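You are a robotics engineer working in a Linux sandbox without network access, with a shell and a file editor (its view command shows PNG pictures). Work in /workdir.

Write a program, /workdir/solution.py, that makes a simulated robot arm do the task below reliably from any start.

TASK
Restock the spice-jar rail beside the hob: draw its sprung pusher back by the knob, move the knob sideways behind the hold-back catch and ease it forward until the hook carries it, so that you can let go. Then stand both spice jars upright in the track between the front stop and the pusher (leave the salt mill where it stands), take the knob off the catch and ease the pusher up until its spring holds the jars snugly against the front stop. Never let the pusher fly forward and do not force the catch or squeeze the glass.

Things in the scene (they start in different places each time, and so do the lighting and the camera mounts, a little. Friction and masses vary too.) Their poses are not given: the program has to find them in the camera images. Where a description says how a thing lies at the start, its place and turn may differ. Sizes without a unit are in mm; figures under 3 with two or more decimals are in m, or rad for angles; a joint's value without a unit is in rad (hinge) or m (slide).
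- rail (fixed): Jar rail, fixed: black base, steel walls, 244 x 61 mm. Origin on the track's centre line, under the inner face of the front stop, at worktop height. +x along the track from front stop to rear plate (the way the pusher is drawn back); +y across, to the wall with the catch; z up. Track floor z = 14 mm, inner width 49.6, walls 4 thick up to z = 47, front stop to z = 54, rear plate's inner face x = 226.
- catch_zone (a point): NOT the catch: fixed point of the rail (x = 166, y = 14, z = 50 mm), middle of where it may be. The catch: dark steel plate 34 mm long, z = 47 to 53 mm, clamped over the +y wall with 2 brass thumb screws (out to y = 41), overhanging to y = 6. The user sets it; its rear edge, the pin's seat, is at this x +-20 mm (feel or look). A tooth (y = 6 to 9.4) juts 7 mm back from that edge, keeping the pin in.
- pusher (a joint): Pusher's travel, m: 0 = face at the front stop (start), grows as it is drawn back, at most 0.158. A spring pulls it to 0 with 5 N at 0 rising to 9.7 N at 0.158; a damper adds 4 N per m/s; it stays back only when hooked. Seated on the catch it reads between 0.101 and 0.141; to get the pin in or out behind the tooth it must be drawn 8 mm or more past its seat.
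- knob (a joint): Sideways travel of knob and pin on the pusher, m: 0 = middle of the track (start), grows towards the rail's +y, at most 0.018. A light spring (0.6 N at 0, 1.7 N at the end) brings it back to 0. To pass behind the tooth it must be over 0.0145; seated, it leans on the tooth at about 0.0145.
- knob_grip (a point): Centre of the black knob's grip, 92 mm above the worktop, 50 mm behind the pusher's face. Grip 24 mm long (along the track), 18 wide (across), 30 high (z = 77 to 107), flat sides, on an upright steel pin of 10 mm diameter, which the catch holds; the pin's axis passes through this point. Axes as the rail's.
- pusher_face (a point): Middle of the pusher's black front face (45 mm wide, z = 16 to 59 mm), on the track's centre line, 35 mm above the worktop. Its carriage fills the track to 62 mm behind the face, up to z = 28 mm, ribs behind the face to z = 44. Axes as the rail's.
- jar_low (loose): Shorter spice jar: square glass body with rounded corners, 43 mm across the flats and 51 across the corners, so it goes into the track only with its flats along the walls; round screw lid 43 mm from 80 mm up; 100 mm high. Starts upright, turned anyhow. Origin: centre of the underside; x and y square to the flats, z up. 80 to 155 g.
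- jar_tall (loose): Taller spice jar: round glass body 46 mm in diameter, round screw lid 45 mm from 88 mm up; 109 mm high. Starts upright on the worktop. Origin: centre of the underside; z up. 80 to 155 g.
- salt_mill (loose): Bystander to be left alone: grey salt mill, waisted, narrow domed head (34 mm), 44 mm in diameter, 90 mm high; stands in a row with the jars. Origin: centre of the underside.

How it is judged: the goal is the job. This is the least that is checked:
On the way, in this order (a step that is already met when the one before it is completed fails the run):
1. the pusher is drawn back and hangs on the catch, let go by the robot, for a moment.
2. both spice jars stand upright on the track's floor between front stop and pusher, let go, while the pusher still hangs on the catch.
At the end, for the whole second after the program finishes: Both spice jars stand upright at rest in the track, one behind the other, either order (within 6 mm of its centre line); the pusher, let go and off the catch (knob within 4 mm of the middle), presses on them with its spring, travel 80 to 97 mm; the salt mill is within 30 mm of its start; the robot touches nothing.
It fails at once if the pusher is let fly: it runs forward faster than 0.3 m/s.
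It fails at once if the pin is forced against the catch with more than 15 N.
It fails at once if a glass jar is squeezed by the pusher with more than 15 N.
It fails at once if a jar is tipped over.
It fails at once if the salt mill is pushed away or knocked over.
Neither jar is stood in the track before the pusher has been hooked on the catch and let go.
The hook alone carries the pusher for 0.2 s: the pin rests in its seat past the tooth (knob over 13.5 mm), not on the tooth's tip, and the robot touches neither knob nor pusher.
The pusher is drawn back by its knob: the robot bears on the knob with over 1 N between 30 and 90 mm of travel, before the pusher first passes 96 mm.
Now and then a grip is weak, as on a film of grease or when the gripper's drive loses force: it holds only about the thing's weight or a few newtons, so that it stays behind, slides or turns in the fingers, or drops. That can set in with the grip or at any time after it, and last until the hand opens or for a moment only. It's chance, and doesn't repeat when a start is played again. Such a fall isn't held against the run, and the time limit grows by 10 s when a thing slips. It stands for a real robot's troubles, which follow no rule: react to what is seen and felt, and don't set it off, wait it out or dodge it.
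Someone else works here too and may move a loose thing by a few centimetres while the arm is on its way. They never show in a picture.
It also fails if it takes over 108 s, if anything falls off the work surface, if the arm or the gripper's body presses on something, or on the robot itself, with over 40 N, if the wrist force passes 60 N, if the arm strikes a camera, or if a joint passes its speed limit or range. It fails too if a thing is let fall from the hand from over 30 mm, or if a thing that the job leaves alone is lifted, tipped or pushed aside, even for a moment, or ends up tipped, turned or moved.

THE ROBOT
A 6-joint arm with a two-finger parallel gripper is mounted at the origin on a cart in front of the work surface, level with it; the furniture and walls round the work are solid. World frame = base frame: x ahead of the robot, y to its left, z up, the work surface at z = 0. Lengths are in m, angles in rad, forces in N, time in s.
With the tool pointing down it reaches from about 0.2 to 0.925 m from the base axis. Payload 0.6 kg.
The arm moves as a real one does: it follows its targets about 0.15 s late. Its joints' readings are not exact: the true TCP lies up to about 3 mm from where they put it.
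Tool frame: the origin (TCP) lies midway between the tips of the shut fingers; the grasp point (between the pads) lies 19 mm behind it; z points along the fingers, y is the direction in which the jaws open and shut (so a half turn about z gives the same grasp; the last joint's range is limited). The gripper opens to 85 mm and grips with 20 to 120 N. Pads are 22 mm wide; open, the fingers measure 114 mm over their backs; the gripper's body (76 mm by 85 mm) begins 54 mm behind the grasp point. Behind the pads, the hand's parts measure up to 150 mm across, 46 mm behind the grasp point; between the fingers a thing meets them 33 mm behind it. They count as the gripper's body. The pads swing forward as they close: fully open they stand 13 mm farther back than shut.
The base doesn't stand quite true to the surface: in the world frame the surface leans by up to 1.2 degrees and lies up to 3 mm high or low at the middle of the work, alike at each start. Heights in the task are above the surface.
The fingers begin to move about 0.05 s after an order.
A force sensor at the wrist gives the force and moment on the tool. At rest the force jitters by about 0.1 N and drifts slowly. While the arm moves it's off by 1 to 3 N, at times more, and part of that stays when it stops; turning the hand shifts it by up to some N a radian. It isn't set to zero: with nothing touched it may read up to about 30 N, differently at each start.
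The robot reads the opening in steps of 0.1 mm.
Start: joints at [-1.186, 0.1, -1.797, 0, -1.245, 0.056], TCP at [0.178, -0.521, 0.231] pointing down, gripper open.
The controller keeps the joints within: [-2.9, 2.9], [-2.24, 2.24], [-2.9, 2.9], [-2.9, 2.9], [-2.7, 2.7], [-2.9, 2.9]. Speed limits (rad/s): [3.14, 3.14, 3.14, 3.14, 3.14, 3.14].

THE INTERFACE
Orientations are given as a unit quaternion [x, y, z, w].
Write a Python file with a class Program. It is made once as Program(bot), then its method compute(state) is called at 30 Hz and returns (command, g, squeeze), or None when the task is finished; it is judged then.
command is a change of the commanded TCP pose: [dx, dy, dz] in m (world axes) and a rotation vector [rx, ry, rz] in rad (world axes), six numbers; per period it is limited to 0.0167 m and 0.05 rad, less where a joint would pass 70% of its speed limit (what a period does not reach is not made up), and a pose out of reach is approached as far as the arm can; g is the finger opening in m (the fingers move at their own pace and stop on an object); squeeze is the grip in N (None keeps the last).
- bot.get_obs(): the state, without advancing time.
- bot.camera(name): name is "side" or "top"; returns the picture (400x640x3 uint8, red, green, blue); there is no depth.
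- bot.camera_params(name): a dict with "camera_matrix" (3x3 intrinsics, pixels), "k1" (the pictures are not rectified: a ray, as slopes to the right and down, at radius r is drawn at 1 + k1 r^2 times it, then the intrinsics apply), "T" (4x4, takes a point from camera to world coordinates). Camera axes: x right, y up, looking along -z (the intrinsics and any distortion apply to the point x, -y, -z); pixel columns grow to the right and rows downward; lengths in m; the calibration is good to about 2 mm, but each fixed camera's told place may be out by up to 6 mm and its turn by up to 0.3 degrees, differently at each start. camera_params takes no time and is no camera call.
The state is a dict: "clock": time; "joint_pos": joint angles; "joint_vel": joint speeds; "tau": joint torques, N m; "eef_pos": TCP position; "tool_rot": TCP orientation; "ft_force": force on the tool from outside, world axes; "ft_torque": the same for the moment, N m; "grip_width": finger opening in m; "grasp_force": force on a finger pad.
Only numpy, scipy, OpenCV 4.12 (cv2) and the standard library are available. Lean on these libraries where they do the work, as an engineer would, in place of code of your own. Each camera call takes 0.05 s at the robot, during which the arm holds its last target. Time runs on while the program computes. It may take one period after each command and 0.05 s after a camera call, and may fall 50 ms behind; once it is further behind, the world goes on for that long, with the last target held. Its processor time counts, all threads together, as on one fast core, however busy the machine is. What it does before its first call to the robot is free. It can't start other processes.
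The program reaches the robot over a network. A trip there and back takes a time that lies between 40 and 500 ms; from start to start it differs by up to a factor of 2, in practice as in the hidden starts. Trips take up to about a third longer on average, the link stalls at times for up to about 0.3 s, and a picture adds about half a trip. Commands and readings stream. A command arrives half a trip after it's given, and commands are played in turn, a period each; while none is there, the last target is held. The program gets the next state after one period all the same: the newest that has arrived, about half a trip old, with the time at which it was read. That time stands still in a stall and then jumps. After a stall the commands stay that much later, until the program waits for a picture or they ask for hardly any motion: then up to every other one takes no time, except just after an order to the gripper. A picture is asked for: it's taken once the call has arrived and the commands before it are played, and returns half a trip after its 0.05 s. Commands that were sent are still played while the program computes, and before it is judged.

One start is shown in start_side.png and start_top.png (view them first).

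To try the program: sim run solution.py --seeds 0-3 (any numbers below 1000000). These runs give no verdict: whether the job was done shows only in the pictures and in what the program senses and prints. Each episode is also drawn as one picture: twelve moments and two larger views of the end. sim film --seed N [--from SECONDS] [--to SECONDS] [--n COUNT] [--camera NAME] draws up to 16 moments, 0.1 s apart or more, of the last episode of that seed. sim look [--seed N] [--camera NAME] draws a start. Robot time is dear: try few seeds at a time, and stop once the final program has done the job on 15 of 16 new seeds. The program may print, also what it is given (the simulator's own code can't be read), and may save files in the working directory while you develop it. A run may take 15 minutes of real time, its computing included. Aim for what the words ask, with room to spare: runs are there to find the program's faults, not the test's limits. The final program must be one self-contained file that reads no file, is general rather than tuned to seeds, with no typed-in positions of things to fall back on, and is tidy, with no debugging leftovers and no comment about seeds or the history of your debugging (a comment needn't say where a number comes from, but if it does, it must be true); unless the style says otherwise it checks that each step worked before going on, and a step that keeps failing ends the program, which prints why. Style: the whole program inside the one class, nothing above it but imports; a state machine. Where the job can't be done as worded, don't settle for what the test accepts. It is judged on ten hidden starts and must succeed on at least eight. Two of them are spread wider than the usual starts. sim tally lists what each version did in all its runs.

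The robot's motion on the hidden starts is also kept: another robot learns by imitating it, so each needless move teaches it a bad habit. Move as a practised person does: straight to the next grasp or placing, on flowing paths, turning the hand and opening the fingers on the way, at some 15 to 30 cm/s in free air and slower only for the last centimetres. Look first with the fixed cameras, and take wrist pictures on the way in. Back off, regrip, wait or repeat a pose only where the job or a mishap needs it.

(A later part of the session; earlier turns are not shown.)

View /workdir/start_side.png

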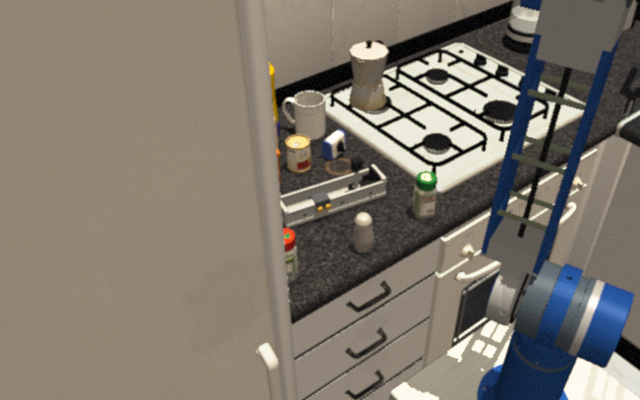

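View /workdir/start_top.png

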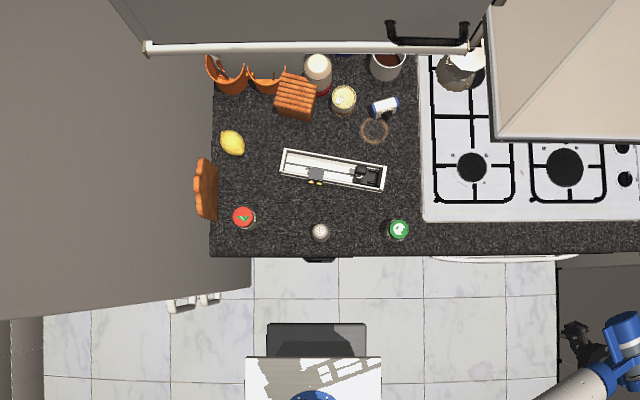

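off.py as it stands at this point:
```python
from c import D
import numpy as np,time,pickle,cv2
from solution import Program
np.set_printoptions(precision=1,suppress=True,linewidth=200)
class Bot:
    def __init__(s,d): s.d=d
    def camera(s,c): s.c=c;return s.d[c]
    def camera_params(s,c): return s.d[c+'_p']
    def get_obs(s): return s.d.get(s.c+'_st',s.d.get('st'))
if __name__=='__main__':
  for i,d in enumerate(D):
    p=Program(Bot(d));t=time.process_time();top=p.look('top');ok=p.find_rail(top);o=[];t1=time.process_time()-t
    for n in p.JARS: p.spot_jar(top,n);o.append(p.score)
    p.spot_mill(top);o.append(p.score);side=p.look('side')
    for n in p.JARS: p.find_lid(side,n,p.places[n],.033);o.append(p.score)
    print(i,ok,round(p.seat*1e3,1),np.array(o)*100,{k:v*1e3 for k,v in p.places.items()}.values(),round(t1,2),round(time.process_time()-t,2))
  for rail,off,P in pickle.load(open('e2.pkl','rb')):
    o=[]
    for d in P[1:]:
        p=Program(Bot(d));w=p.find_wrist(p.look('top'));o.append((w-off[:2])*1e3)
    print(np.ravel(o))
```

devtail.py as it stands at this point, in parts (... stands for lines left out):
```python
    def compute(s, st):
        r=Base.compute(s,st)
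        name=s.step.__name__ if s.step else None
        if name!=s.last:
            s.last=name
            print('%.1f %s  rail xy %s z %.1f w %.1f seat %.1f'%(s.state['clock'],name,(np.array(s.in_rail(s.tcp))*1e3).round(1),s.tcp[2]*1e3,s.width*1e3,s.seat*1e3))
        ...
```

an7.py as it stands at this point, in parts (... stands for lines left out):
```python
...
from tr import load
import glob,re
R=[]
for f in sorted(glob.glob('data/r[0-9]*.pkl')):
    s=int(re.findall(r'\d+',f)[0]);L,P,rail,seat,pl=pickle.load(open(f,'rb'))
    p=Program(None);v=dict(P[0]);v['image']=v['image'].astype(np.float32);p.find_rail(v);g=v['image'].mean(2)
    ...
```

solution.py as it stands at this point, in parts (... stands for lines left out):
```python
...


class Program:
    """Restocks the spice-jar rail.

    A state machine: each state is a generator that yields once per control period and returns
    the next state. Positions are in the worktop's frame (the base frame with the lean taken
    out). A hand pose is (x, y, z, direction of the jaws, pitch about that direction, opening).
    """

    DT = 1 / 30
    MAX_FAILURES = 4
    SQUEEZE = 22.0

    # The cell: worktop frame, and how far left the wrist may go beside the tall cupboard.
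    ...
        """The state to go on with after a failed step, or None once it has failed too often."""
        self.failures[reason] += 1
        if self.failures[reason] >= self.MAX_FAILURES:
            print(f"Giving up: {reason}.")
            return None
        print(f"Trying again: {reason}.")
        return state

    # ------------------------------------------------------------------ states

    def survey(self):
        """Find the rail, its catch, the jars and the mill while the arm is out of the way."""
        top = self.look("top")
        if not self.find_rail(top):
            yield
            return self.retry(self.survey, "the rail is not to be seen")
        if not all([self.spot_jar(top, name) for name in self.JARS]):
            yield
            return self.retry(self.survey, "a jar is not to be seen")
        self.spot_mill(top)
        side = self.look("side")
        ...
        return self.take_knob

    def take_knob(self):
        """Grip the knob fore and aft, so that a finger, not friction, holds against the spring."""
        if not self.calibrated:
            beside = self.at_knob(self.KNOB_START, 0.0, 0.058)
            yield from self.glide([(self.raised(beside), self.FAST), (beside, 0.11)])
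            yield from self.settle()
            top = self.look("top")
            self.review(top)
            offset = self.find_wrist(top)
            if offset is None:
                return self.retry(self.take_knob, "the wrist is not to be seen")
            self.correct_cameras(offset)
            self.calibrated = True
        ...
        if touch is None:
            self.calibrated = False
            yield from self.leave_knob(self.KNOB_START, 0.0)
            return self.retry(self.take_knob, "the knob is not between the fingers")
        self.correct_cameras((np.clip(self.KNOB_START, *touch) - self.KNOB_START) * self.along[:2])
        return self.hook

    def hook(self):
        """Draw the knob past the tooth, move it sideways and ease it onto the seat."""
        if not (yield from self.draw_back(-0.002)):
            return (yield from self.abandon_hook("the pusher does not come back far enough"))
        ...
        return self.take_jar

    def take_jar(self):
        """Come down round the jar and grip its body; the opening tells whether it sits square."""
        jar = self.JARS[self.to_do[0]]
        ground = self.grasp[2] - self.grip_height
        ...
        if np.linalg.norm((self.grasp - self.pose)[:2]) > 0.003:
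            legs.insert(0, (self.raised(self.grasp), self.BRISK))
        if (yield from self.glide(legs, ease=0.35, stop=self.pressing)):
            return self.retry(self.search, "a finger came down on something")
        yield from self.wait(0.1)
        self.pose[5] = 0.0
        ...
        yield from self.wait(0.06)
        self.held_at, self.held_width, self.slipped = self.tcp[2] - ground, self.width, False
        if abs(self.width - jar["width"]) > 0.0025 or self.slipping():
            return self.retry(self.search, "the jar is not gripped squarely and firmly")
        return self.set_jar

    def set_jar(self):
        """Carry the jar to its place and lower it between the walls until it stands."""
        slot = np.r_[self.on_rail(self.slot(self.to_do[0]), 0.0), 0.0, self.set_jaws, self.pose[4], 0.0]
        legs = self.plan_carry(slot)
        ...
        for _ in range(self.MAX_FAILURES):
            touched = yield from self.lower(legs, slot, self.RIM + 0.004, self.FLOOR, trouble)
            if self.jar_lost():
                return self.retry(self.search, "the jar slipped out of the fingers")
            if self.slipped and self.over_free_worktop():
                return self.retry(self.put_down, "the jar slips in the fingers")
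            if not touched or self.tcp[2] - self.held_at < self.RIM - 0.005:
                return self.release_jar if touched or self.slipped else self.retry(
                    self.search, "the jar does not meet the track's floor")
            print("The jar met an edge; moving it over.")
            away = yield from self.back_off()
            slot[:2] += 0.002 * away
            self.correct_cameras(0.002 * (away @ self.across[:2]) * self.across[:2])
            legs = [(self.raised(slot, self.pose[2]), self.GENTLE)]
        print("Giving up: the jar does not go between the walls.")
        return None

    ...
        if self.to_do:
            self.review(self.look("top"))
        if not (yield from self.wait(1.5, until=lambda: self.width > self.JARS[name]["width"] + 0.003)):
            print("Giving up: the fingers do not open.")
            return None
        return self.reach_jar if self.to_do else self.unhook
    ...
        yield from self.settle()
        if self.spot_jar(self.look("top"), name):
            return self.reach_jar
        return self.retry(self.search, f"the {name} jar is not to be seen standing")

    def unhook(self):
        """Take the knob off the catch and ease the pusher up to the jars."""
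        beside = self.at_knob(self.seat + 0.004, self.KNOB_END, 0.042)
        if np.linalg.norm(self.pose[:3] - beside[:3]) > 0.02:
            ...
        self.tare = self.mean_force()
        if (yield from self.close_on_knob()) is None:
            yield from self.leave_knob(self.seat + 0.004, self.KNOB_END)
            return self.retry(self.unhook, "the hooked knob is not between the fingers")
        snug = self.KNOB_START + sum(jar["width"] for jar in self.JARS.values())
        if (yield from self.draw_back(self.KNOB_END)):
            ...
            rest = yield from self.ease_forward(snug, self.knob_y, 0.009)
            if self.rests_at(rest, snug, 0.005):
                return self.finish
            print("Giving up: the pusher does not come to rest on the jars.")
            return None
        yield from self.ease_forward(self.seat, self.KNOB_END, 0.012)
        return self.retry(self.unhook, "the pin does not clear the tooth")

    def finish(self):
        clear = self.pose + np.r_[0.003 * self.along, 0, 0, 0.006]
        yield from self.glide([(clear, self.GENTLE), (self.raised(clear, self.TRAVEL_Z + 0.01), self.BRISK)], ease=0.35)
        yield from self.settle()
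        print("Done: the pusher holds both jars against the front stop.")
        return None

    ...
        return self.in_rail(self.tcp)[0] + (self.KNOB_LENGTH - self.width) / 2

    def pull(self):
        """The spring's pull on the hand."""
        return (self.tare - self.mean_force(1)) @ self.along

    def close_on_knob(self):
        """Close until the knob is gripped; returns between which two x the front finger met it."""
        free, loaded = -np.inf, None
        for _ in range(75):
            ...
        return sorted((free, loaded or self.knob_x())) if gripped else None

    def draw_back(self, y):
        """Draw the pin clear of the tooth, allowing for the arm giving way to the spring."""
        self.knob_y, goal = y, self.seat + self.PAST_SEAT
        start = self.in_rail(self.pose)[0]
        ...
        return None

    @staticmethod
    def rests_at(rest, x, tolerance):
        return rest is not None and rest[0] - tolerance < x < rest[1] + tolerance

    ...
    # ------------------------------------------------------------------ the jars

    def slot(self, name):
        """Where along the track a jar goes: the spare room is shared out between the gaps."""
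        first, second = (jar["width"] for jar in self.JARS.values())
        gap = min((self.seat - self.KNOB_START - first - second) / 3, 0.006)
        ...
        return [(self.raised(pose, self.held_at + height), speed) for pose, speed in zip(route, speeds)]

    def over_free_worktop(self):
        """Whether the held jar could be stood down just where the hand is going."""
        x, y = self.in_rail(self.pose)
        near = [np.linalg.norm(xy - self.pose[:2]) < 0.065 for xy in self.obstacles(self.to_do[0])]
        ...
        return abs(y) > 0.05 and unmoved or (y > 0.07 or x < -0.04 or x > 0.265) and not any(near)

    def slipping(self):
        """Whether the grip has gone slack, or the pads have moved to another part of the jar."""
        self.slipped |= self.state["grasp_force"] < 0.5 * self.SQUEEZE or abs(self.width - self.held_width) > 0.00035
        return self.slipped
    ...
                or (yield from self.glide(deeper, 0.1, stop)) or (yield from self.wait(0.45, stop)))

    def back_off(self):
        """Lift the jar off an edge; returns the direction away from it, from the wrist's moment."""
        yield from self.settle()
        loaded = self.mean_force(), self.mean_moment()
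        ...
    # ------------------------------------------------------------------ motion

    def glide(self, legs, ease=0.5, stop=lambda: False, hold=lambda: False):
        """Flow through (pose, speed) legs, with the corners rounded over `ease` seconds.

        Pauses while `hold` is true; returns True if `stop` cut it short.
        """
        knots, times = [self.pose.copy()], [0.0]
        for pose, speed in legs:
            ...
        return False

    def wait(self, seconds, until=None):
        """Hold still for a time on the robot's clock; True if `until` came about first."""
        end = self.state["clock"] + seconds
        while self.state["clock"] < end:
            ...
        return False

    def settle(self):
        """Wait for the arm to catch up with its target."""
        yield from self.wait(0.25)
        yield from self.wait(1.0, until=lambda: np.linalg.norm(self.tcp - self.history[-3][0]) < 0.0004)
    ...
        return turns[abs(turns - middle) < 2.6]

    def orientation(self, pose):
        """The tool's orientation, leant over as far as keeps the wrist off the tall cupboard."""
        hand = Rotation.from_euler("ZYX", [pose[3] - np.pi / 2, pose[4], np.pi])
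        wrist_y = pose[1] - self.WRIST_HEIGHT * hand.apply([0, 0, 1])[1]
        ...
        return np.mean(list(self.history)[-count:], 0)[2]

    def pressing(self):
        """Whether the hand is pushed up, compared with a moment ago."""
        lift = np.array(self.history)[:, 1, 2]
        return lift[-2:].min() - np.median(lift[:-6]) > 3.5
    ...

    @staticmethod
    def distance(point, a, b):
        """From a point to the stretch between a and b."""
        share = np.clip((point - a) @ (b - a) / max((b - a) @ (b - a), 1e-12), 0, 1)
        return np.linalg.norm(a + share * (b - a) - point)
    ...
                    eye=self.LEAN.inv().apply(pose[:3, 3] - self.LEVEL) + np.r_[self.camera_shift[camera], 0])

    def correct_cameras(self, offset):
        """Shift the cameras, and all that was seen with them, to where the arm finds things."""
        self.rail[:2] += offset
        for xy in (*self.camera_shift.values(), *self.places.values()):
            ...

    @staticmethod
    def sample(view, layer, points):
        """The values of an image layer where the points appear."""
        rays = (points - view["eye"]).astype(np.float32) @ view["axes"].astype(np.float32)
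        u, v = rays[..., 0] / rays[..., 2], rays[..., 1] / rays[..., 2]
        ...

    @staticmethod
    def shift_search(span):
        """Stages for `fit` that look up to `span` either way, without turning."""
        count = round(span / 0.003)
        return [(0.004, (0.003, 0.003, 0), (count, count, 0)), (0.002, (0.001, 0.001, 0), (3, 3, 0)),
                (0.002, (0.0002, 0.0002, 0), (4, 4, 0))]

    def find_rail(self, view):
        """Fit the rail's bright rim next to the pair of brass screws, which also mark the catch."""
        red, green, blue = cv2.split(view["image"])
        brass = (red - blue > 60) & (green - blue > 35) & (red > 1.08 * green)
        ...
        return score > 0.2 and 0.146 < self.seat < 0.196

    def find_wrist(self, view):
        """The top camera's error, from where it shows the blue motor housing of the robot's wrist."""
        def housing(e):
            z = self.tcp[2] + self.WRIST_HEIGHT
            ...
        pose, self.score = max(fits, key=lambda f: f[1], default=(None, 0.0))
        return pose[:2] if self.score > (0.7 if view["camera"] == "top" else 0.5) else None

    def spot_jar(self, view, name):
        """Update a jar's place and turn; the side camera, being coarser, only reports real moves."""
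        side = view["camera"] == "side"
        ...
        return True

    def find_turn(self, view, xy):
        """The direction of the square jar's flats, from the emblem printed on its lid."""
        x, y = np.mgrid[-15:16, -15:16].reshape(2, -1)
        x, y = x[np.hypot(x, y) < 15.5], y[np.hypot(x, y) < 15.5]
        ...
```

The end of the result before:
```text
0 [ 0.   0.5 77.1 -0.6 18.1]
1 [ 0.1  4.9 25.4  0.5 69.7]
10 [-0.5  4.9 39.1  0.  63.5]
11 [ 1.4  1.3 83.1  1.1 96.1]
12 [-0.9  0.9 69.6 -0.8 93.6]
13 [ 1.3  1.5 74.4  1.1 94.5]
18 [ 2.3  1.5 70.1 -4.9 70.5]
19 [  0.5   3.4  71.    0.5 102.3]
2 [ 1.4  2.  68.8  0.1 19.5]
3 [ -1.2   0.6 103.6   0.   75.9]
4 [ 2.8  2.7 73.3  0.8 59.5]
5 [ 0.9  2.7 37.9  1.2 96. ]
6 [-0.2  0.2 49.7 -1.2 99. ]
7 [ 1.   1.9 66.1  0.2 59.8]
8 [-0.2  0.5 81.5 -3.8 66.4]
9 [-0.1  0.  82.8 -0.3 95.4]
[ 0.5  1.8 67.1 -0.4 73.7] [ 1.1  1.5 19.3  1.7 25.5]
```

```bash
cd /workdir; cat > solution.py <<'E'
import collections
import itertools

import cv2
import numpy as np
from scipy.spatial.transform import Rotation


class Program:
    """Restocks the spice-jar rail.

    A state machine: each state is a generator that yields once per control period and returns
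    the next state. Without mishaps the states run

        survey, take_knob, hook, (reach_jar, take_jar, set_jar, release_jar) twice, unhook, finish.

    Positions are in the worktop's frame, which is the base frame with the lean taken out. A hand
    pose is (x, y, z, direction of the jaws, pitch about that direction, opening).
    """

    DT = 1 / 30
    MAX_FAILURES = 4

    # The cell: the worktop's frame, and how far left the wrist may go beside the tall cupboard.
    LEAN = Rotation.from_rotvec([-0.0015, 0.0178, 0.0])
    LEVEL = np.array([0.0, 0.0, 0.0062])
    WRIST_MAX_Y = 0.125

    # The rail, in its own frame.
    FLOOR, RIM = 0.014, 0.047
    KNOB_START, KNOB_LENGTH, KNOB_END = 0.050, 0.024, 0.018
    PAST_SEAT = 0.0125

    # The loose things; `colour` is the lid's channel, `grip` the TCP's height over the underside.
    JARS = {
        "square": dict(colour=1, lid=0.0215, height=0.100, width=0.043, grip=0.056),
        "round": dict(colour=0, lid=0.0225, height=0.109, width=0.046, grip=0.064),
    }
    MILL_HEIGHT = 0.090
    MAX_SLIDE = 0.035

    # The hand. On the knob it sits a little to the -y side, so as to cover it if it lags behind.
    WRIST_HEIGHT, SENSOR_HEIGHT = 0.315, 0.205
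    TRAVEL_Z, KNOB_Z, CARRY_Z = 0.140, 0.082, 0.074
    KNOB_OFFSET = -0.003
    JAR_OPENING, SQUEEZE = 0.068, 22.0
    FAST, CARRY, BRISK, GENTLE, CREEP = 0.28, 0.22, 0.15, 0.05, 0.022
    MAX_LEAD = 0.010

    def __init__(self, bot):
        self.bot = bot
        self.history = collections.deque(maxlen=30)
        self.failures = collections.Counter()
        self.camera_shift = {"top": np.zeros(2), "side": np.zeros(2)}
        self.places = {}
        self.to_do, self.placed = list(self.JARS), []
        self.machine = None

    def compute(self, state):
        self.sense(state)
        if self.machine is None:
            self.sent = state["eef_pos"].copy(), Rotation.from_quat(state["tool_rot"])
            jaws = self.heading(self.sent[1].apply([1, 0, 0])) + np.pi / 2
            self.pose = np.r_[self.tcp, jaws, 0.0, 0.085]
            self.machine = self.run()
        if next(self.machine, "finished") == "finished":
            return None
        position, rotation = self.LEAN.apply(self.pose[:3]) + self.LEVEL, self.orientation(self.pose)
        command = np.r_[position - self.sent[0], (rotation * self.sent[1].inv()).as_rotvec()]
        self.sent = position, rotation
        return command, float(self.pose[5]), self.SQUEEZE

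    def run(self):
        self.step = self.survey
        while self.step is not None:
            self.step = yield from self.step()

    def retry(self, state, reason):
        """The state to go on with after a failed step, unless that step keeps failing."""
        self.failures[reason] += 1
        if self.failures[reason] >= self.MAX_FAILURES:
            return self.give_up(reason)
        print(f"Trying again: {reason}.")
        return state

    @staticmethod
    def give_up(reason):
        print(f"Giving up: {reason}.")
        return None

    # ------------------------------------------------------------------ states

    def survey(self):
        """Find the rail, its catch, the jars and the mill while the arm is out of the way."""
        yield
        top = self.look("top")
        if not self.find_rail(top):
            return self.retry(self.survey, "the rail is not to be seen")
        if not self.review(top):
            return self.retry(self.survey, "a jar is not to be seen")
        side = self.look("side")
        lids = {name: self.find_lid(side, name, self.places[name], 0.033) for name in self.JARS}
        shifts = [self.places[name] - xy for name, (xy, score) in lids.items() if score > 0.6]
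        self.seen_from_side = [name for name, (_, score) in lids.items() if shifts and score > 0.45]
        if shifts:
            self.camera_shift["side"] = np.mean(shifts, 0)
        return self.take_knob

    def take_knob(self):
        """Grip the knob fore and aft, so that a finger, not friction, holds against the spring.

        The cameras are set right here: by the sight of the wrist, then by the touch of the knob.
        """
        round_knob = self.at_knob(self.KNOB_START, 0.0, 0.058)
        yield from self.glide([(self.raised(round_knob), self.FAST), (round_knob, 0.11)])
        yield from self.settle()
        top = self.look("top")
        self.review(top)
        offset = self.find_wrist(top)
        if offset is None:
            return self.retry(self.take_knob, "the wrist is not to be seen")
        self.correct_cameras(offset)
        self.tare = self.mean_force()
        yield from self.glide([(self.at_knob(self.KNOB_START + 0.006, 0.0, 0.046), self.GENTLE)], 0.2)
        touch = yield from self.close_on_knob()
        if touch is None:
            yield from self.leave_knob(self.KNOB_START, 0.0)
            return self.retry(self.take_knob, "the knob is not between the fingers")
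        self.correct_cameras((np.clip(self.KNOB_START, *touch) - self.KNOB_START) * self.along[:2])
        return self.hook

    def hook(self):
        """Draw the knob past the tooth, move it sideways and ease it onto the seat."""
        if not (yield from self.draw_back(-0.002)):
            return self.bring_home
        yield from self.shift_knob(self.KNOB_END + 0.002)
        yield from self.wait(0.1)
        rest = yield from self.ease_forward(self.seat, self.KNOB_END + 0.001, 0.020)
        if not self.rests_at(rest, self.seat, 0.004):
            if rest is not None:
                behind = self.at_knob(rest[0] + 0.004, self.knob_y, self.pose[5])
                yield from self.glide([(behind, self.GENTLE)], 0.3)
            return self.bring_home
        self.seat = np.clip(self.seat, *rest)
        self.review(self.look("top"))
        if np.linalg.norm(self.places["round"] - self.on_rail(self.slot("square"), 0.0)) < 0.085:
            self.to_do.reverse()  # it stands where the fingers would be, so it goes first
        return self.reach_jar

    def bring_home(self):
        """Return the pusher to the front stop under control, so that hooking can start afresh."""
        yield from self.close_on_knob()
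        yield from self.draw_back(self.knob_y)
        yield from self.centre_knob()
        yield from self.ease_forward(self.KNOB_START, self.knob_y, 0.014)
        yield from self.leave_knob(self.KNOB_START, 0.0)
        return self.retry(self.take_knob, "the pin does not get into its seat")

    def reach_jar(self):
        """Go over the next jar and make sure, from the side, that it still stands there."""
        name = self.to_do[0]
        self.plan_grasp(name)
        if name not in self.seen_from_side:
            return self.look_from_top
        yield from self.travel(self.raised(self.grasp))
        if not self.spot_from_side(name):
            return self.look_from_top
        self.plan_grasp(name)
        self.seen_late = True
        return self.take_jar

    def look_from_top(self):
        """Stop short of the jar, on the robot's side, where the arm does not hide it."""
        name = self.to_do[0]
        xy = self.places[name]
        for gap in (0.11, 0.17, 0.23):
            short = self.raised(self.grasp)
            short[:2] = xy * (1 - gap / np.linalg.norm(xy))
            yield from self.travel(short)
            yield from self.settle()
            if self.spot_from_top(self.look("top"), name):
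                break
        else:
            return self.give_up(f"the {name} jar is not to be seen standing")
        if self.in_track(self.places[name]) and self.leaves_room(name):
            return self.next_job()
        self.plan_grasp(name)
        self.seen_late = False
        return self.take_jar

    def take_jar(self):
        """Come down round the jar and grip its body; the opening tells whether it sits square."""
        name = self.to_do[0]
        jar, ground = self.JARS[name], self.grasp[2] - self.grip_height
        legs = [(self.grasp, self.BRISK)]
        if not self.seen_late:
            on_lid = ground + jar["height"] - 0.007
            legs[:0] = [(self.raised(self.grasp, on_lid + 0.006), self.BRISK),
                        (self.raised(self.grasp, on_lid - 0.009), 0.8 * self.CREEP)]
        step = self.grasp - self.pose
        if np.linalg.norm(step[:2]) > 0.003 or abs(step[3]) > 0.15:
            legs.insert(0, (self.raised(self.grasp), self.CARRY))
        if (yield from self.glide(legs, 0.35, stop=lambda: self.pose[2] < 0.13 and self.pressing())):
            return self.retry(self.let_go, "a finger came down on something")
        yield from self.wait(0.1)
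        self.pose[5] = 0.0
        yield
        if self.placed:
            self.learn_from_first_jar(self.look("top"))
        yield from self.wait(1.5, until=lambda: self.width < jar["width"] + 0.009)
        yield from self.wait(0.35, until=lambda: self.state["grasp_force"] > 0.8 * self.SQUEEZE)
        yield from self.wait(0.06)
        self.held_at, self.held_width, self.slipped = self.tcp[2] - ground, self.width, False
        if abs(self.width - jar["width"]) > 0.0025:
            return self.retry(self.let_go, "the jar is not gripped squarely")
        return self.retry(self.regrip, "the grip is weak") if self.slipping() else self.set_jar

    def set_jar(self):
        """Carry the jar to its place and lower it between the walls until it stands."""
        slot = np.r_[self.on_rail(self.slot(self.to_do[0]), 0.0), 0.0, self.set_jaws, self.pose[4], 0.0]
        legs = self.plan_carry(slot)

        def over_slot():
            return np.linalg.norm((self.pose - slot)[:2]) < 0.002

        def stop():
            return (self.slipping() and self.over_free_worktop() or self.jar_lost()
                    or over_slot() and self.pressing())

        for _ in range(self.MAX_FAILURES):
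            yield from self.lower(legs, slot, self.RIM + 0.002, self.FLOOR - 0.003, stop)
            if self.jar_lost():
                return self.retry(self.let_go, "the jar slipped out of the fingers")
            if not over_slot():
                return self.retry(self.steady_jar, "the jar slips in the fingers")
            if self.tcp[2] - self.held_at < self.RIM + (0.003 if self.slipped else -0.005):
                return self.release_jar
            print("The jar met an edge; moving it over.")
            shift = 0.0025 * (yield from self.back_off())
            slot[:2] += shift
            self.correct_cameras((shift @ self.across[:2]) * self.across[:2])
            legs = [(self.raised(slot, self.pose[2]), self.GENTLE)]
        return self.give_up("the jar does not go between the walls")

    def release_jar(self):
        self.places[self.to_do[0]] = self.tcp[:2].copy()
        self.pose[2] = max(self.pose[2], self.tcp[2] - 0.001)
        if not (yield from self.open_fingers(self.width + 0.014)):
            return self.give_up("the fingers do not open")
        return self.next_job()

    def next_job(self):
        self.placed.append(self.to_do.pop(0))
        return self.reach_jar if self.to_do else self.unhook

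    def steady_jar(self):
        """After a slip on the way, go on if the grip is firm again; else stand the jar down."""
        yield from self.settle()
        self.held_width = self.width
        if not self.jar_lost():
            if not self.slipping() and np.linalg.norm((self.pose - self.grasp)[:2]) > 0.02:
                return self.set_jar
            yield from self.lower([], self.pose, 0.002, -0.001, lambda: self.pressing() or self.jar_lost())
            self.pose[2] = max(self.pose[2], self.tcp[2] - 0.001)
        self.grasp = np.r_[self.pose[:2], self.grip_height, self.pose[3:5], self.JAR_OPENING]
        self.places[self.to_do[0]] = self.tcp[:2].copy()
        return self.let_go if self.jar_lost() else self.regrip

    def regrip(self):
        """Open the fingers round the standing jar, to take it afresh."""
        yield from self.open_fingers(self.JAR_OPENING)
        self.seen_late = True
        return self.take_jar

    def let_go(self):
        """Clear the hand of the jar, which is about below it, and look for it anew."""
        self.pose[2] = max(self.pose[2], self.tcp[2])
        self.places[self.to_do[0]] = self.tcp[:2].copy()
        yield from self.open_fingers(self.JAR_OPENING)
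        self.grasp = self.pose.copy()
        return self.look_from_top

    def unhook(self):
        """Take the knob off the catch and ease the pusher up to the jars."""
        round_knob = self.at_knob(self.seat + 0.004, self.KNOB_END, 0.042)
        yield from self.travel(self.raised(round_knob), (round_knob, 0.11))
        yield from self.settle()
        self.tare = self.mean_force()
        if (yield from self.close_on_knob()) is None:
            yield from self.leave_knob(self.seat + 0.004, self.KNOB_END)
            return self.retry(self.unhook, "the hooked knob is not between the fingers")
        if not (yield from self.draw_back(self.KNOB_END)):
            yield from self.ease_forward(self.seat, self.KNOB_END, 0.020)
            return self.retry(self.unhook, "the pin does not clear the tooth")
        yield from self.centre_knob()
        snug = self.KNOB_START + sum(jar["width"] for jar in self.JARS.values())
        rest = yield from self.ease_forward(snug, self.knob_y, 0.010)
        if not self.rests_at(rest, snug, 0.006):
            return self.give_up("the pusher does not come to rest on the jars")
        return self.finish

    def finish(self):
        clear = self.pose + np.r_[0.002 * self.along, 0, 0, 0.004]
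        yield from self.glide([(clear, self.GENTLE), (self.raised(clear), self.BRISK)], 0.35)
        yield from self.settle()
        print("Done: the pusher holds both jars against the front stop.")
        return None

    # ------------------------------------------------------------------ the knob

    def at_knob(self, x, y, opening):
        """The hand's pose, jaws along the track, for a knob at (x, y) on the rail."""
        xy = self.on_rail(x, y + self.KNOB_OFFSET)
        jaws = min(self.reachable_jaws(self.rail[2], np.pi, xy), key=lambda a: abs(a - self.pose[3]))
        return np.r_[xy, self.KNOB_Z, jaws, 0.0, opening]

    def knob_x(self):
        """Where along the rail the knob is, if it leans on the front finger."""
        return self.in_rail(self.tcp)[0] + (self.KNOB_LENGTH - self.width) / 2

    def pull(self):
        """The spring's pull on the hand."""
        return (self.tare - self.mean_force(1)) @ self.along

    def close_on_knob(self):
        """Close until the knob is gripped; returns between which two x the front finger met it."""
        free, loaded = -np.inf, None
        for _ in range(75):
            if self.pull() < 1.5:
                free, loaded = self.knob_x(), None
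            elif loaded is None:
                loaded = self.knob_x()
            if self.state["grasp_force"] > 0.6 * self.SQUEEZE:
                break
            self.pose[5] = self.pose[5] - 0.04 * self.DT if self.pose[5] > self.KNOB_LENGTH else 0.0
            yield
        gripped = abs(self.width - self.KNOB_LENGTH) < 0.004
        return sorted((free, loaded or self.knob_x())) if gripped else None

    def draw_back(self, y):
        """Draw the pin clear of the tooth, allowing for the arm giving way to the spring."""
        self.knob_y, goal = y, self.seat + self.PAST_SEAT
        start, x = self.in_rail(self.pose)[0], goal + 0.005
        legs = [(self.at_knob(start + share * (x - start), y, 0.0), self.BRISK) for share in (0.2, 1.0)]
        for _ in range(3):
            yield from self.glide(legs, 0.35)
            yield from self.settle()
            short = goal - self.knob_x()
            if short < 0.0015:
                return self.pull() > 5.0
            if self.pull() > 13.0:
                break
            x += min(short, 0.005)
            legs = [(self.at_knob(x, y, 0.0), self.GENTLE)]
        return False

    def shift_knob(self, y):
        self.knob_y = y
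        yield from self.glide([(self.at_knob(self.in_rail(self.pose)[0], y, 0.0), self.GENTLE)], 0.25)

    def centre_knob(self):
        """Move the knob over until it is felt to bear on its stop in the middle of the track."""
        for y in (-0.003, -0.005):
            yield from self.shift_knob(y)
            if (yield from self.wait(0.6, until=lambda: (self.mean_force(3) - self.tare) @ self.across > 1.5)):
                return

    def ease_forward(self, x, y, slack):
        """Let the knob follow the front finger to x; returns between which two x it stayed behind.

        The fingers open `slack` wider than the knob, so that nothing but the spring presses the
        pin on the catch or the pusher on the glass.
        """
        self.pose[5] = self.width
        opening, loaded, free = self.width + slack, np.inf, None
        start, end = self.in_rail(self.pose)[0], x + slack / 2 - 0.005
        legs = [(self.at_knob(end, y, opening), 0.025)]
        if start - end > 0.025:
            legs[:0] = [(self.at_knob(via, y, opening), self.GENTLE) for via in (start - 0.005, end + 0.018)]
        further = [(self.at_knob(end - 0.003, y, opening), self.CREEP)]
        for move in (legs, further):
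            for _ in itertools.chain(self.glide(move, 0.3), self.settle()):
                if self.pull() > 2.5:
                    loaded, free = self.knob_x(), None
                elif free is None:
                    free = self.knob_x()
                yield
            if free is not None:
                return sorted((free, loaded))
        return None

    @staticmethod
    def rests_at(rest, x, tolerance):
        return rest is not None and rest[0] - tolerance < x < rest[1] + tolerance

    def leave_knob(self, x, y):
        yield from self.glide([(self.at_knob(x, y, 0.046), self.CREEP)], 0.3)
        yield from self.glide([(self.raised(self.pose), self.BRISK)])

    # ------------------------------------------------------------------ the jars

    def slot(self, name):
        """Where along the track a jar goes: the spare room is shared out between the gaps."""
        start = sum(self.in_rail(self.places[other])[0] + self.JARS[other]["width"] / 2 for other in self.placed)
        spare = self.seat - self.KNOB_START - start - sum(self.JARS[other]["width"] for other in self.to_do)
        return start + min(spare / (len(self.to_do) + 1), 0.006) + self.JARS[name]["width"] / 2

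    def in_track(self, xy):
        x, y = self.in_rail(xy)
        return 0.0 < x < self.seat and abs(y) < 0.04

    def leaves_room(self, name):
        """Whether a jar standing in the track leaves room behind it for any still to come."""
        later = sum(self.JARS[other]["width"] + 0.006 for other in self.to_do[1:])
        end = self.in_rail(self.places[name])[0] + self.JARS[name]["width"] / 2
        return not later or end + later < self.seat - self.KNOB_START

    def obstacles(self):
        """(Centre, radius, top) of the tall things other than the jar in hand."""
        things = [(self.on_rail(self.seat, self.KNOB_END), 0.015, 0.107)]
        for name, xy in self.places.items():
            if name != self.to_do[0]:
                height = self.JARS[name]["height"] if name in self.JARS else self.MILL_HEIGHT
                things.append((xy, 0.024, height + self.FLOOR * self.in_track(xy)))
        return things

    def plan_grasp(self, name):
        """Choose the jaws' direction: clear of neighbours and cupboard, then with the least turning."""
        xy, square_to_track = self.places[name], self.rail[2] + np.pi / 2
        first, period = (self.square_turn, np.pi / 2) if name == "square" else (square_to_track, np.pi / 12)
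        lean = max(0.0, xy[1] - self.WRIST_MAX_Y) / self.WRIST_HEIGHT
        options = []
        for jaws in self.reachable_jaws(first, period, xy):
            reach, pitch = 0.05 * np.array([np.cos(jaws), np.sin(jaws)]), lean / np.cos(jaws)
            room = min(self.distance(centre, xy - reach, xy + reach) - radius for centre, radius, _ in self.obstacles())
            cost = 300 * max(0.0, 0.031 - room) + 100 * max(0.0, abs(pitch) - 0.25) + 3 * abs(pitch)
            options += [(cost + abs(jaws - self.pose[3]) + 1.3 * abs(ending - jaws), jaws, ending, pitch)
                        for ending in self.reachable_jaws(square_to_track, np.pi, self.rail)]
        _, jaws, self.set_jaws, pitch = min(options)
        self.grip_height = self.JARS[name]["grip"] + 0.02 * abs(pitch)
        self.grasp = np.r_[xy, self.grip_height + self.FLOOR * self.in_track(xy), jaws, pitch, self.JAR_OPENING]

    def plan_carry(self, slot):
        """The shorter way to the slot, straight or entering from the side, as low as things allow."""
        options = []
        for route in ([self.pose, slot], [self.pose, slot + np.r_[0.06 * self.across, 0, 0, 0], slot]):
            stretches = [(a[:2], b[:2]) for a, b in zip(route, route[1:])]
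            height = self.CARRY_Z
            for centre, radius, top in self.obstacles():
                at_ends = min(np.linalg.norm(centre - end[:2]) for end in (self.pose, slot))
                if min(self.distance(centre, *s) for s in stretches) < min(radius + 0.037, at_ends - 0.0003):
                    height = max(height, top + 0.018)
            options.append((sum(np.linalg.norm(b - a) for a, b in stretches) + 2 * height, height, route))
        _, height, route = min(options, key=lambda option: option[0])
        z = self.held_at + height + self.MAX_SLIDE * self.slipped
        return [(self.raised(pose, z), self.CARRY if i else self.BRISK) for i, pose in enumerate(route)]

    def over_free_worktop(self):
        """Whether the held jar could be stood down just where the hand is going."""
        x, y = self.in_rail(self.pose)
        if np.linalg.norm((self.pose - self.grasp)[:2]) < 0.005:
            return not self.in_track(self.pose)
        crowded = any(np.linalg.norm(centre - self.pose[:2]) < radius + 0.05 for centre, radius, _ in self.obstacles())
        return (y > 0.07 or x < -0.045 or x > 0.27) and not crowded

    def slipping(self):
        """Whether the grip has gone slack, or the pads have moved to another part of the jar."""
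        now = self.state["grasp_force"] < 0.5 * self.SQUEEZE or abs(self.width - self.held_width) > 0.00035
        self.slipped = self.slipped or bool(now)
        return now

    def jar_lost(self):
        return self.width < 0.038

    def lower(self, legs, spot, first, last, stop):
        """Follow `legs`, then lower the jar's underside at `spot` to the height `last`, or until `stop`.

        From the height `first` on, where it may meet something, the target leads the hand by
        little, which bounds the force. A jar that has slipped may meet something sooner.
        """
        def too_far_ahead():
            level = self.held_at + first + self.MAX_SLIDE * self.slipped
            return min(self.tcp[2], level) - self.pose[2] > self.MAX_LEAD

        slow_from = min(self.held_at + first + 0.005 + self.MAX_SLIDE * self.slipped,
                        (legs[-1][0] if legs else self.pose)[2])
        legs = legs + [(self.raised(spot, slow_from), 0.1), (self.raised(spot, self.held_at + last), self.CREEP)]
        if not (yield from self.glide(legs, 0.45, stop, too_far_ahead)):
            yield from self.wait(0.4, stop)

    def back_off(self):
        """Lift the jar off an edge; returns the direction away from it, from the wrist's moment."""
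        yield from self.settle()
        loaded = self.mean_force(), self.mean_moment()
        yield from self.glide([(self.raised(self.pose, self.tcp[2] + 0.005), self.GENTLE)], 0.2)
        yield from self.settle()
        force, moment = loaded[0] - self.mean_force(), loaded[1] - self.mean_moment()
        to_underside = (self.LEAN.inv() * self.sent[1]).apply([0, 0, self.SENSOR_HEIGHT]) - [0, 0, self.held_at]
        moment -= np.cross(to_underside, force)
        away = np.array([moment[1], -moment[0]])
        return away / np.linalg.norm(away)

    # ------------------------------------------------------------------ motion

    def glide(self, legs, ease=0.5, stop=lambda: False, hold=lambda: False):
        """Flow through (pose, speed) legs, with the corners rounded over `ease` seconds.

        Pauses while `hold` is true; returns True if `stop` cut it short.
        """
        knots, times = [self.pose.copy()], [0.0]
        for pose, speed in legs:
            step = pose - knots[-1]
            times.append(times[-1] + max(np.linalg.norm(step[:3]) / speed, np.linalg.norm(step[3:5]) / 1.2,
                                         abs(step[5]) / 0.08, 1e-3))
            knots.append(pose)
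        window = np.hanning(round(ease / self.DT) + 2)[1:-1]
        clock = np.arange(2 - len(window), times[-1] / self.DT + len(window)) * self.DT
        path = [np.convolve(np.interp(clock, times, k), window / window.sum(), "valid") for k in np.transpose(knots)]
        for pose in np.transpose(path):
            while hold() and not stop():
                yield
            if stop():
                return True
            self.pose = pose.copy()
            yield
        return False

    def travel(self, goal, *then):
        """Rise clear of everything and go to `goal`, then on through any further legs."""
        rise = self.raised(self.pose, max(self.pose[2], self.TRAVEL_Z))
        yield from self.glide([(rise, self.BRISK), (goal, self.FAST), *then])

    def open_fingers(self, opening):
        self.pose[5], held = opening, self.width
        return (yield from self.wait(1.5, until=lambda: self.width > min(held + 0.004, opening - 0.002)))

    def wait(self, seconds, until=lambda: False):
        """Hold still for a time on the robot's clock; True if `until` came about first."""
        end = self.state["clock"] + seconds
        while not until():
            if self.state["clock"] >= end:
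                return False
            yield
        return True

    def settle(self):
        """Wait for the arm to catch up with its target."""
        yield from self.wait(0.25)
        yield from self.wait(1.0, until=lambda: np.linalg.norm(self.tcp - self.history[-3][0]) < 0.0004)

    @staticmethod
    def raised(pose, z=TRAVEL_Z):
        return np.r_[pose[:2], z, pose[3:]]

    def reachable_jaws(self, direction, period, xy):
        """The equivalent directions of the jaws that the last joint can reach at a place."""
        turns = direction + period * np.arange(-48, 49)
        return turns[abs(turns - self.heading(xy) - np.pi / 2) < 2.6]

    def orientation(self, pose):
        """The tool's orientation, leant over as far as keeps the wrist off the tall cupboard."""
        hand = Rotation.from_euler("ZYX", [pose[3] - np.pi / 2, pose[4], np.pi])
        wrist_y = pose[1] - self.WRIST_HEIGHT * hand.apply([0, 0, 1])[1]
        lean = max(0.0, wrist_y - self.WRIST_MAX_Y) / self.WRIST_HEIGHT
        return self.LEAN * Rotation.from_euler("x", lean) * hand

    # ------------------------------------------------------------------ touch

    def sense(self, state):
        reading = self.LEAN.inv().apply([state["eef_pos"] - self.LEVEL, state["ft_force"], state["ft_torque"]])
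        if not self.history or state["clock"] > self.state["clock"]:
            self.history.append(reading)
        self.state, self.tcp, self.width = state, reading[0], state["grip_width"]

    def mean_force(self, count=4):
        return np.mean(list(self.history)[-count:], 0)[1]

    def mean_moment(self, count=4):
        return np.mean(list(self.history)[-count:], 0)[2]

    def pressing(self):
        """Whether the hand is pushed up, compared with a moment ago."""
        lift = np.array(self.history)[:, 1, 2]
        return lift[-2:].min() - np.median(lift[:-6]) > 3.5

    # ------------------------------------------------------------------ geometry

    @staticmethod
    def heading(vector):
        return np.arctan2(vector[1], vector[0])

    @staticmethod
    def distance(point, a, b):
        """From a point to the stretch between a and b."""
        share = np.clip((point - a) @ (b - a) / max((b - a) @ (b - a), 1e-12), 0, 1)
        return np.linalg.norm(a + share * (b - a) - point)

    @staticmethod
    def place(poses, points):
        """A model's points, put at one or many (x, y, turn) poses."""
        x, y, turn = np.moveaxis(np.asarray(poses, float)[..., None], -2, 0)
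        px, py, pz = np.asarray(points, float).T
        c, s = np.cos(turn), np.sin(turn)
        return np.stack(np.broadcast_arrays(x + c * px - s * py, y + s * px + c * py, pz), -1)

    @staticmethod
    def arc(radius, height, count=24, start=0.0, stop=2 * np.pi):
        angles = start + (np.arange(count) + 0.5) / count * (stop - start)
        return np.c_[radius * np.cos(angles), radius * np.sin(angles), np.full(count, height)]

    def on_rail(self, x, y):
        return self.rail[:2] + x * self.along[:2] + y * self.across[:2]

    def in_rail(self, point):
        offset = point[:2] - self.rail[:2]
        return offset @ self.along[:2], offset @ self.across[:2]

    # ------------------------------------------------------------------ keeping track of things

    def look(self, camera):
        image, params = self.bot.camera(camera), self.bot.camera_params(camera)
        self.sense(self.bot.get_obs())
        mount = np.asarray(params["T"])
        return dict(camera=camera, image=image.astype(np.float32), K=np.asarray(params["camera_matrix"]),
                    k1=params["k1"], axes=self.LEAN.inv().as_matrix() @ mount[:3, :3] * [1, -1, -1],
                    eye=self.LEAN.inv().apply(mount[:3, 3] - self.LEVEL) + np.r_[self.camera_shift[camera], 0])

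    def correct_cameras(self, offset):
        """Shift the cameras, and all that was seen with them, to where the arm finds things."""
        self.rail[:2] += offset
        for xy in (*self.camera_shift.values(), *self.places.values()):
            xy += offset

    def review(self, top):
        """Update the loose things' places; True if the arm hides no jar that is still to be set."""
        mill = self.find_mill(top)
        if mill is not None:
            self.places["mill"] = mill
        return all([self.spot_from_top(top, name) for name in self.to_do])

    def spot_from_top(self, top, name):
        xy, score = self.find_lid(top, name, None, 0.006)
        if score < 0.6 or np.linalg.norm(xy - self.places.get(name, xy)) > 0.2:
            return False
        ground = self.FLOOR * self.in_track(xy)
        if ground:
            xy, _ = self.find_lid(top, name, xy, 0.006, ground)
        self.note_jar(top, name, xy, ground)
        return True

    def spot_from_side(self, name):
        """Confirm a jar's place. The side camera is coarser, so it only reports real moves."""
        side = self.look("side")
        xy, score = self.find_lid(side, name, self.places[name], 0.054)
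        if np.linalg.norm(xy - self.places[name]) < 0.007:
            return score > 0.35
        if score > 0.6:
            self.note_jar(side, name, xy, 0.0)
        return score > 0.6

    def note_jar(self, view, name, xy, ground):
        self.places[name] = xy
        if name == "square":
            self.square_turn = self.find_turn(view, xy, ground + self.JARS[name]["height"])

    def learn_from_first_jar(self, top):
        """Aim the second jar better, by how far the first is seen from where the hand left it."""
        name = self.placed[0]
        xy, score = self.find_lid(top, name, self.places[name], 0.006, self.FLOOR)
        if score > 0.7:
            error = (self.places[name] - xy) @ self.across[:2]
            self.places[name] = xy
            if abs(error) < 0.004 and not self.failures:
                self.correct_cameras(0.6 * error * self.across[:2])

    # ------------------------------------------------------------------ vision

    @staticmethod
    def sample(view, layer, points):
        """The values of an image layer where the points appear."""
        rays = (points - view["eye"]).astype(np.float32) @ view["axes"].astype(np.float32)
        u, v = rays[..., 0] / rays[..., 2], rays[..., 1] / rays[..., 2]
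        bend, K = 1 + np.float32(view["k1"]) * (u * u + v * v), view["K"].astype(np.float32)
        return cv2.remap(layer, K[0, 0] * u * bend + K[0, 2], K[1, 1] * v * bend + K[1, 2], cv2.INTER_LINEAR)

    @staticmethod
    def blobs(view, mask, least, most, height):
        """Centres of the mask's blobs of so many pixels, taken to lie at a height."""
        _, _, stats, centres = cv2.connectedComponentsWithStats(mask.astype(np.uint8))
        pixels = centres[(stats[:, cv2.CC_STAT_AREA] >= least) & (stats[:, cv2.CC_STAT_AREA] <= most)]
        if len(pixels) == 0:
            return []
        slopes = cv2.undistortPoints(pixels[:, None], view["K"], np.array([view["k1"], 0, 0, 0]))[:, 0]
        rays = np.c_[slopes, np.ones(len(slopes))] @ view["axes"].T
        return (view["eye"] + rays * (height - view["eye"][2]) / rays[:, 2:])[:, :2]

    @staticmethod
    def excess(view, colour):
        """By how much one colour channel outshines the other two."""
        channels = list(cv2.split(view["image"]))
        return channels.pop(colour) - np.maximum(*channels)

    def tint(self, view, colour):
        """How red, green or blue each pixel is, in light or shade: 0 to 1."""
        share = self.excess(view, colour) / (view["image"][..., colour] + 20)
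        return np.clip(share / (0.45, 0.22, 0.3)[colour], 0, 1)

    def fit(self, view, layer, outline, pose, stages):
        """The pose, and its score, at which the layer falls most steeply across an outline.

        `outline(e)` gives a model's edge points, grown by e. Each stage searches a grid round
        the best pose so far, and is (e, steps in x, y and turn, number of steps either way).
        """
        for margin, steps, counts in stages:
            grid = np.meshgrid(*[np.arange(-n, n + 1) * step for step, n in zip(steps, counts)])
            offsets = np.stack(grid, -1).reshape(-1, 3)
            poses = np.c_[self.place(pose, offsets)[:, :2], pose[2] + offsets[:, 2]]
            inside, outside = (self.sample(view, layer, self.place(poses, outline(e))) for e in (-margin, margin))
            scores = (inside - outside).mean(1)
            pose = poses[scores.argmax()]
        return pose, scores.max()

    @staticmethod
    def shift_search(span):
        """Stages for `fit` that look up to `span` either way, without turning."""
        count = round(span / 0.003)
        return [(0.004, (0.003, 0.003, 0), (count, count, 0)), (0.002, (0.001, 0.001, 0), (3, 3, 0)),
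                (0.002, (0.0002, 0.0002, 0), (4, 4, 0))]

    def find_rail(self, top):
        """Fit the rail's bright rim next to the pair of brass screws, which also mark the catch."""
        red, green, blue = cv2.split(top["image"])
        brass = (red - blue > 60) & (green - blue > 35) & (red > 1.08 * green)
        grey = (red + green + blue) / 765
        between_screws = np.array([0.149, 0.039, 0.0])

        def rim(e):
            walls = [np.linspace((0.005, y, self.RIM), (0.22, y, self.RIM), 36) for y in (-0.0288 - e, 0.0288 + e)]
            ends = [np.linspace((x, -0.022, z), (x, 0.022, z), 12)
                    for x, z in ((-0.010 - e, 0.054), (-0.0007 + e, 0.059), (0.234 + e, self.RIM))]
            return np.vstack(walls + ends) - between_screws

        fits = []
        for a, b in itertools.permutations(self.blobs(top, brass, 5, 35, 0.045), 2):
            if 0.015 < np.linalg.norm(b - a) < 0.023:
                screws = np.r_[(a + b) / 2, self.heading(b - a)]
                fits.append((*self.fit(top, grey, rim, screws, [(0.002, (0.003, 0.002, 0.02), (8, 1, 9))]), screws))
        if not fits:
            return False
        pose, _, screws = max(fits, key=lambda f: f[1])
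        pose, score = self.fit(top, grey, rim, pose, [(0.0015, (0.0008, 0.0005, 0.004), (4, 3, 4)),
                                                      (0.0015, (0.0002, 0.00015, 0.001), (3, 3, 3))])
        self.rail = np.r_[self.place(pose, [-between_screws])[0, :2], pose[2]]
        self.along = np.array([np.cos(pose[2]), np.sin(pose[2]), 0.0])
        self.across = np.cross([0, 0, 1], self.along)
        # The seated pin's axis lies about half the catch plate and half the pin behind the screws.
        self.seat = self.in_rail(screws)[0] + 0.0225
        return score > 0.2 and 0.146 < self.seat < 0.196

    def find_wrist(self, top):
        """The top camera's error, from where it shows the blue motor housing of the robot's wrist."""
        def housing(e):
            z = self.tcp[2] + self.WRIST_HEIGHT
            return np.vstack([np.linspace((0.0252 + e, 0.078, z), (0.0252 + e, 0.100, z), 24),
                              np.linspace((-0.038 - e, 0.058, z), (-0.038 - e, 0.100, z), 8),
                              np.linspace((-0.025, 0.1057 + e, z), (0.015, 0.1057 + e, z), 16)])

        expected = np.r_[self.tcp[:2], self.state["joint_pos"][0]]
        seen, score = self.fit(top, self.tint(top, 2), housing, expected, self.shift_search(0.018))
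        return expected[:2] - seen[:2] if score > 0.4 else None

    def find_lid(self, view, name, near, span, ground=0.0):
        """A jar's place, and the fit's score, by its coloured lid: `near` a point, or anywhere."""
        jar = self.JARS[name]
        radius, z = jar["lid"], ground + jar["height"]
        if view["camera"] == "top":
            excess = self.excess(view, jar["colour"])
            brightest = cv2.dilate(excess, np.ones((9, 9)))
            layer = np.clip(excess / np.maximum(0.8 * brightest, (60, 28)[jar["colour"]]), 0, 1)

            def outline(e):
                return self.arc(radius + e, z)
        else:
            layer = self.tint(view, jar["colour"])

            def outline(e):
                return np.vstack([self.arc(radius + e, z + 0.7 * e, 16, np.pi / 2, 1.5 * np.pi),
                                  self.arc(radius + e, z - 0.02 - 0.7 * e, 16, -np.pi / 2, np.pi / 2),
                                  self.arc(radius + e, z - 0.007, 2), self.arc(radius + e, z - 0.013, 2)])

        starts = self.blobs(view, layer > 0.5, 120, 450, z) if near is None else [near]
        fits = [self.fit(view, layer, outline, np.r_[xy, self.heading(view["eye"][:2] - xy)], self.shift_search(span))
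                for xy in starts]
        pose, score = max(fits, key=lambda f: f[1], default=(np.zeros(3), 0.0))
        return pose[:2], score

    def find_turn(self, view, xy, z):
        """The direction of the square jar's flats, from the emblem printed on its lid."""
        x, y = np.mgrid[-15:16, -15:16].reshape(2, -1)
        x, y = x[np.hypot(x, y) < 15.5], y[np.hypot(x, y) < 15.5]
        # In mm: a white disc with a small hole and, opposite, a notch; it sits a little askew.
        hole, notch = np.maximum(abs(x + 5) - 2, abs(y) - 4), np.maximum(8 - x, abs(y) - 6)
        emblem = np.tanh(np.min([13 - np.hypot(x, y), hole, notch], 0) / 1.4)
        turns = np.radians(np.arange(360.0))
        points = self.place(np.c_[np.tile(xy, (360, 1)), turns], np.c_[x / 1000, y / 1000, np.full(len(x), z)])
        seen = self.sample(view, cv2.extractChannel(view["image"], 0), points)
        return turns[(seen @ (emblem - emblem.mean())).argmax()] + np.radians(7.7)

    def find_mill(self, top):
        """The mill's pale round head on the dark worktop, on the jars' side of the rail."""
        lids = np.uint8(np.maximum(self.tint(top, 0), self.tint(top, 1)) > 0.9)
        pale = np.clip(top["image"].min(2) / 170, 0, 1) * (1 - cv2.dilate(lids, np.ones((9, 9))))
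        middle = np.r_[self.on_rail(0.11, 0.16), self.rail[2]]
        pose, score = self.fit(top, pale, lambda e: self.arc(0.021 + e, 0.08, 12), middle,
                               [(0.012, (0.006, 0.006, 0), (48, 18, 0)), (0.009, (0.002, 0.002, 0), (3, 3, 0))])
        return pose[:2] if score > 0.42 else None
E
python3 - <<'E'
d=open('devtail.py').read()
i=d.index("    def spot_jar");j=d.index("    def rests_at")
d=d[:i]+'''    def find_lid(s,v,n,near,span,g=0.):
        xy,sc=Base.find_lid(s,v,n,near,span,g);print('   lid',v['camera'],n,'%.2f'%sc,((xy-s.places.get(n,0))*1e3).round(1));return xy,sc
    def find_mill(s,v):
        xy=Base.find_mill(s,v);print('   mill',None if xy is None else ((xy-s.places.get('mill',0))*1e3).round(1));return xy
'''+d[j:]
d=d.replace("if name!=s.last:","if not hasattr(s,'rail'): return r\n        if name!=s.last:")
open('devtail.py','w').write(d)
E
cat > an8.py <<'E'
from off import *
import glob,re
for i,d in enumerate(D):
    p=Program(Bot(d));top=p.look('top');ok=p.find_rail(top);p.review(top)
    print(i,ok,round(p.seat*1e3,1),[round(float(p.find_lid(top,n,None,.006)[1]),2) for n in p.JARS],*[np.array(p.in_rail(v))*1e3 for v in p.places.values()])
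# every stored top picture with the arm in it: scores and shifts
for f in sorted(glob.glob('data/r[0-9]*.pkl')):
    L,P,rail,seat,pl=pickle.load(open(f,'rb'));p=Program(None);o=[]
    for k,v in enumerate(P[:4]):
        if v['camera']!='top':continue
        v=dict(v,image=v['image'].astype(np.float32),eye=P[0]['eye'])
        if k==0: p.find_rail(v);ref={n:p.find_lid(v,n,None,.006)[0] for n in p.JARS};m0=p.find_mill(v);continue
        for n in p.JARS:
            xy,sc=p.find_lid(v,n,None,.006);o.append('%.2f/%.1f'%(sc,np.linalg.norm(xy-ref[n])*1e3))
        m=p.find_mill(v);o.append('m:%s |'%(None if m is None else round(np.linalg.norm(m-m0)*1e3)))
    print(f,*o)
E
python3 an8.py
```

```text
0 True 183.3 [0.86, 0.8] [272. 200.] [  7.  134.9] [245.1  95.7]
1 True 162.9 [0.88, 0.88] [ 92. 172.] [ 1.  99.5] [184.4 131.9]
2 True 173.5 [0.86, 0.86] [148. 152.] [25.7 89. ] [-79.3 107.6]
3 True 156.3 [0.9, 0.89] [  8. 160.] [220.7 197.7] [270.5 134.3]
4 True 172.3 [0.84, 0.88] [ 90. 164.] [244.4 119. ] [-39.9  78.1]
5 True 152.3 [0.89, 0.9] [112. 194.] [153.6 126.2] [-18.4 119.3]
6 True 191.1 [0.87, 0.86] [100. 166.] [291.4 146.4] [ 7.9 95.4]
7 True 161.9 [0.92, 0.86] [ 34. 106.] [129.1 204.6] [-93.7  66.5]
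8 True 185.9 [0.91, 0.91] [ 22. 110.] [231.4  90.2] [ 92.1 126.8]
9 True 179.7 [0.86, 0.93] [246. 192.] [67.8 87.1] [110.7 186.4]
10 True 171.3 [0.86, 0.88] [ 48. 198.] [178.7  85.6] [208.9 165.1]
11 True 155.5 [0.86, 0.9] [164. 190.] [-53.4  69.3] [ 62.8 207.2]
12 True 165.5 [0.86, 0.9] [154. 216.] [-43.3  73.5] [-39.5 180.5]
13 True 153.1 [0.89, 0.92] [142.  98.] [-66.4  52.2] [45.7 85.9]
14 True 176.1 [0.83, 0.83] [210. 158.] [175.3  86.8] [ 40.8 130.6]
15 True 173.1 [0.88, 0.9] [226. 208.] [203.8  84. ] [ 77.9 155.9]
16 True 175.1 [0.86, 0.9] [-76.  54.] [213.3 151.1] [-31.5 170. ]
17 True 158.9 [0.9, 0.83] [-46. 144.] [35.6 88.8] [246.2 107.3]
18 True 187.7 [0.87, 0.9] [14. 80.] [129.5  87. ] [-61.2  74.2]
19 True 163.3 [0.86, 0.88] [168. 156.] [338.4 237.3] [ 25.4 166.6]
data/r0.pkl 0.61/0.2 0.80/0.3 m:0 | 0.87/0.2 0.00/576.8 m:0 |
data/r1.pkl 0.87/0.3 0.80/0.3 m:227 | 0.87/0.1 0.43/0.6 m:0 |
data/r10.pkl 0.76/0.4 0.78/0.1 m:233 | 0.00/559.7 0.00/486.2 m:0 |
data/r11.pkl 0.81/0.3 0.00/423.1 m:0 | 0.85/0.1 0.86/0.2 m:None |
data/r12.pkl 0.86/0.3 0.90/0.0 m:3 | 0.87/0.3 0.90/0.0 m:None |
data/r13.pkl 0.93/32.3 0.66/0.2 m:None | 0.93/32.3 0.92/0.2 m:4 |
data/r18.pkl 0.00/467.2 0.89/0.0 m:2 | 0.66/33.6 0.89/0.0 m:0 |
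data/r19.pkl 0.87/0.0 0.84/0.9 m:248 | 0.87/0.0 0.87/0.0 m:248 |
data/r2.pkl 0.86/19.2 0.79/0.2 m:2 | 0.75/19.0 0.89/0.3 m:2 |
data/r3.pkl 0.89/24.9 0.89/0.1 m:2 | 0.00/425.3 0.75/0.7 m:2 |
data/r4.pkl 0.84/0.1 0.87/0.2 m:None | 0.84/0.1 0.87/0.0 m:None |
data/r5.pkl 0.87/0.3 0.90/0.1 m:3 | 0.00/496.2 0.90/0.0 m:0 |
data/r6.pkl 0.87/0.1 0.87/0.0 m:None | 0.00/521.7 0.87/0.1 m:0 |
data/r7.pkl 0.87/0.2 0.86/0.0 m:None | 0.56/0.1 0.86/0.0 m:0 |
data/r8.pkl 0.91/0.3 0.18/414.5 m:2 | 0.00/459.4 0.91/0.1 m:0 |
data/r9.pkl 0.00/573.5 0.00/470.4 m:0 | 0.86/22.0 0.93/0.0 m:399 |
```

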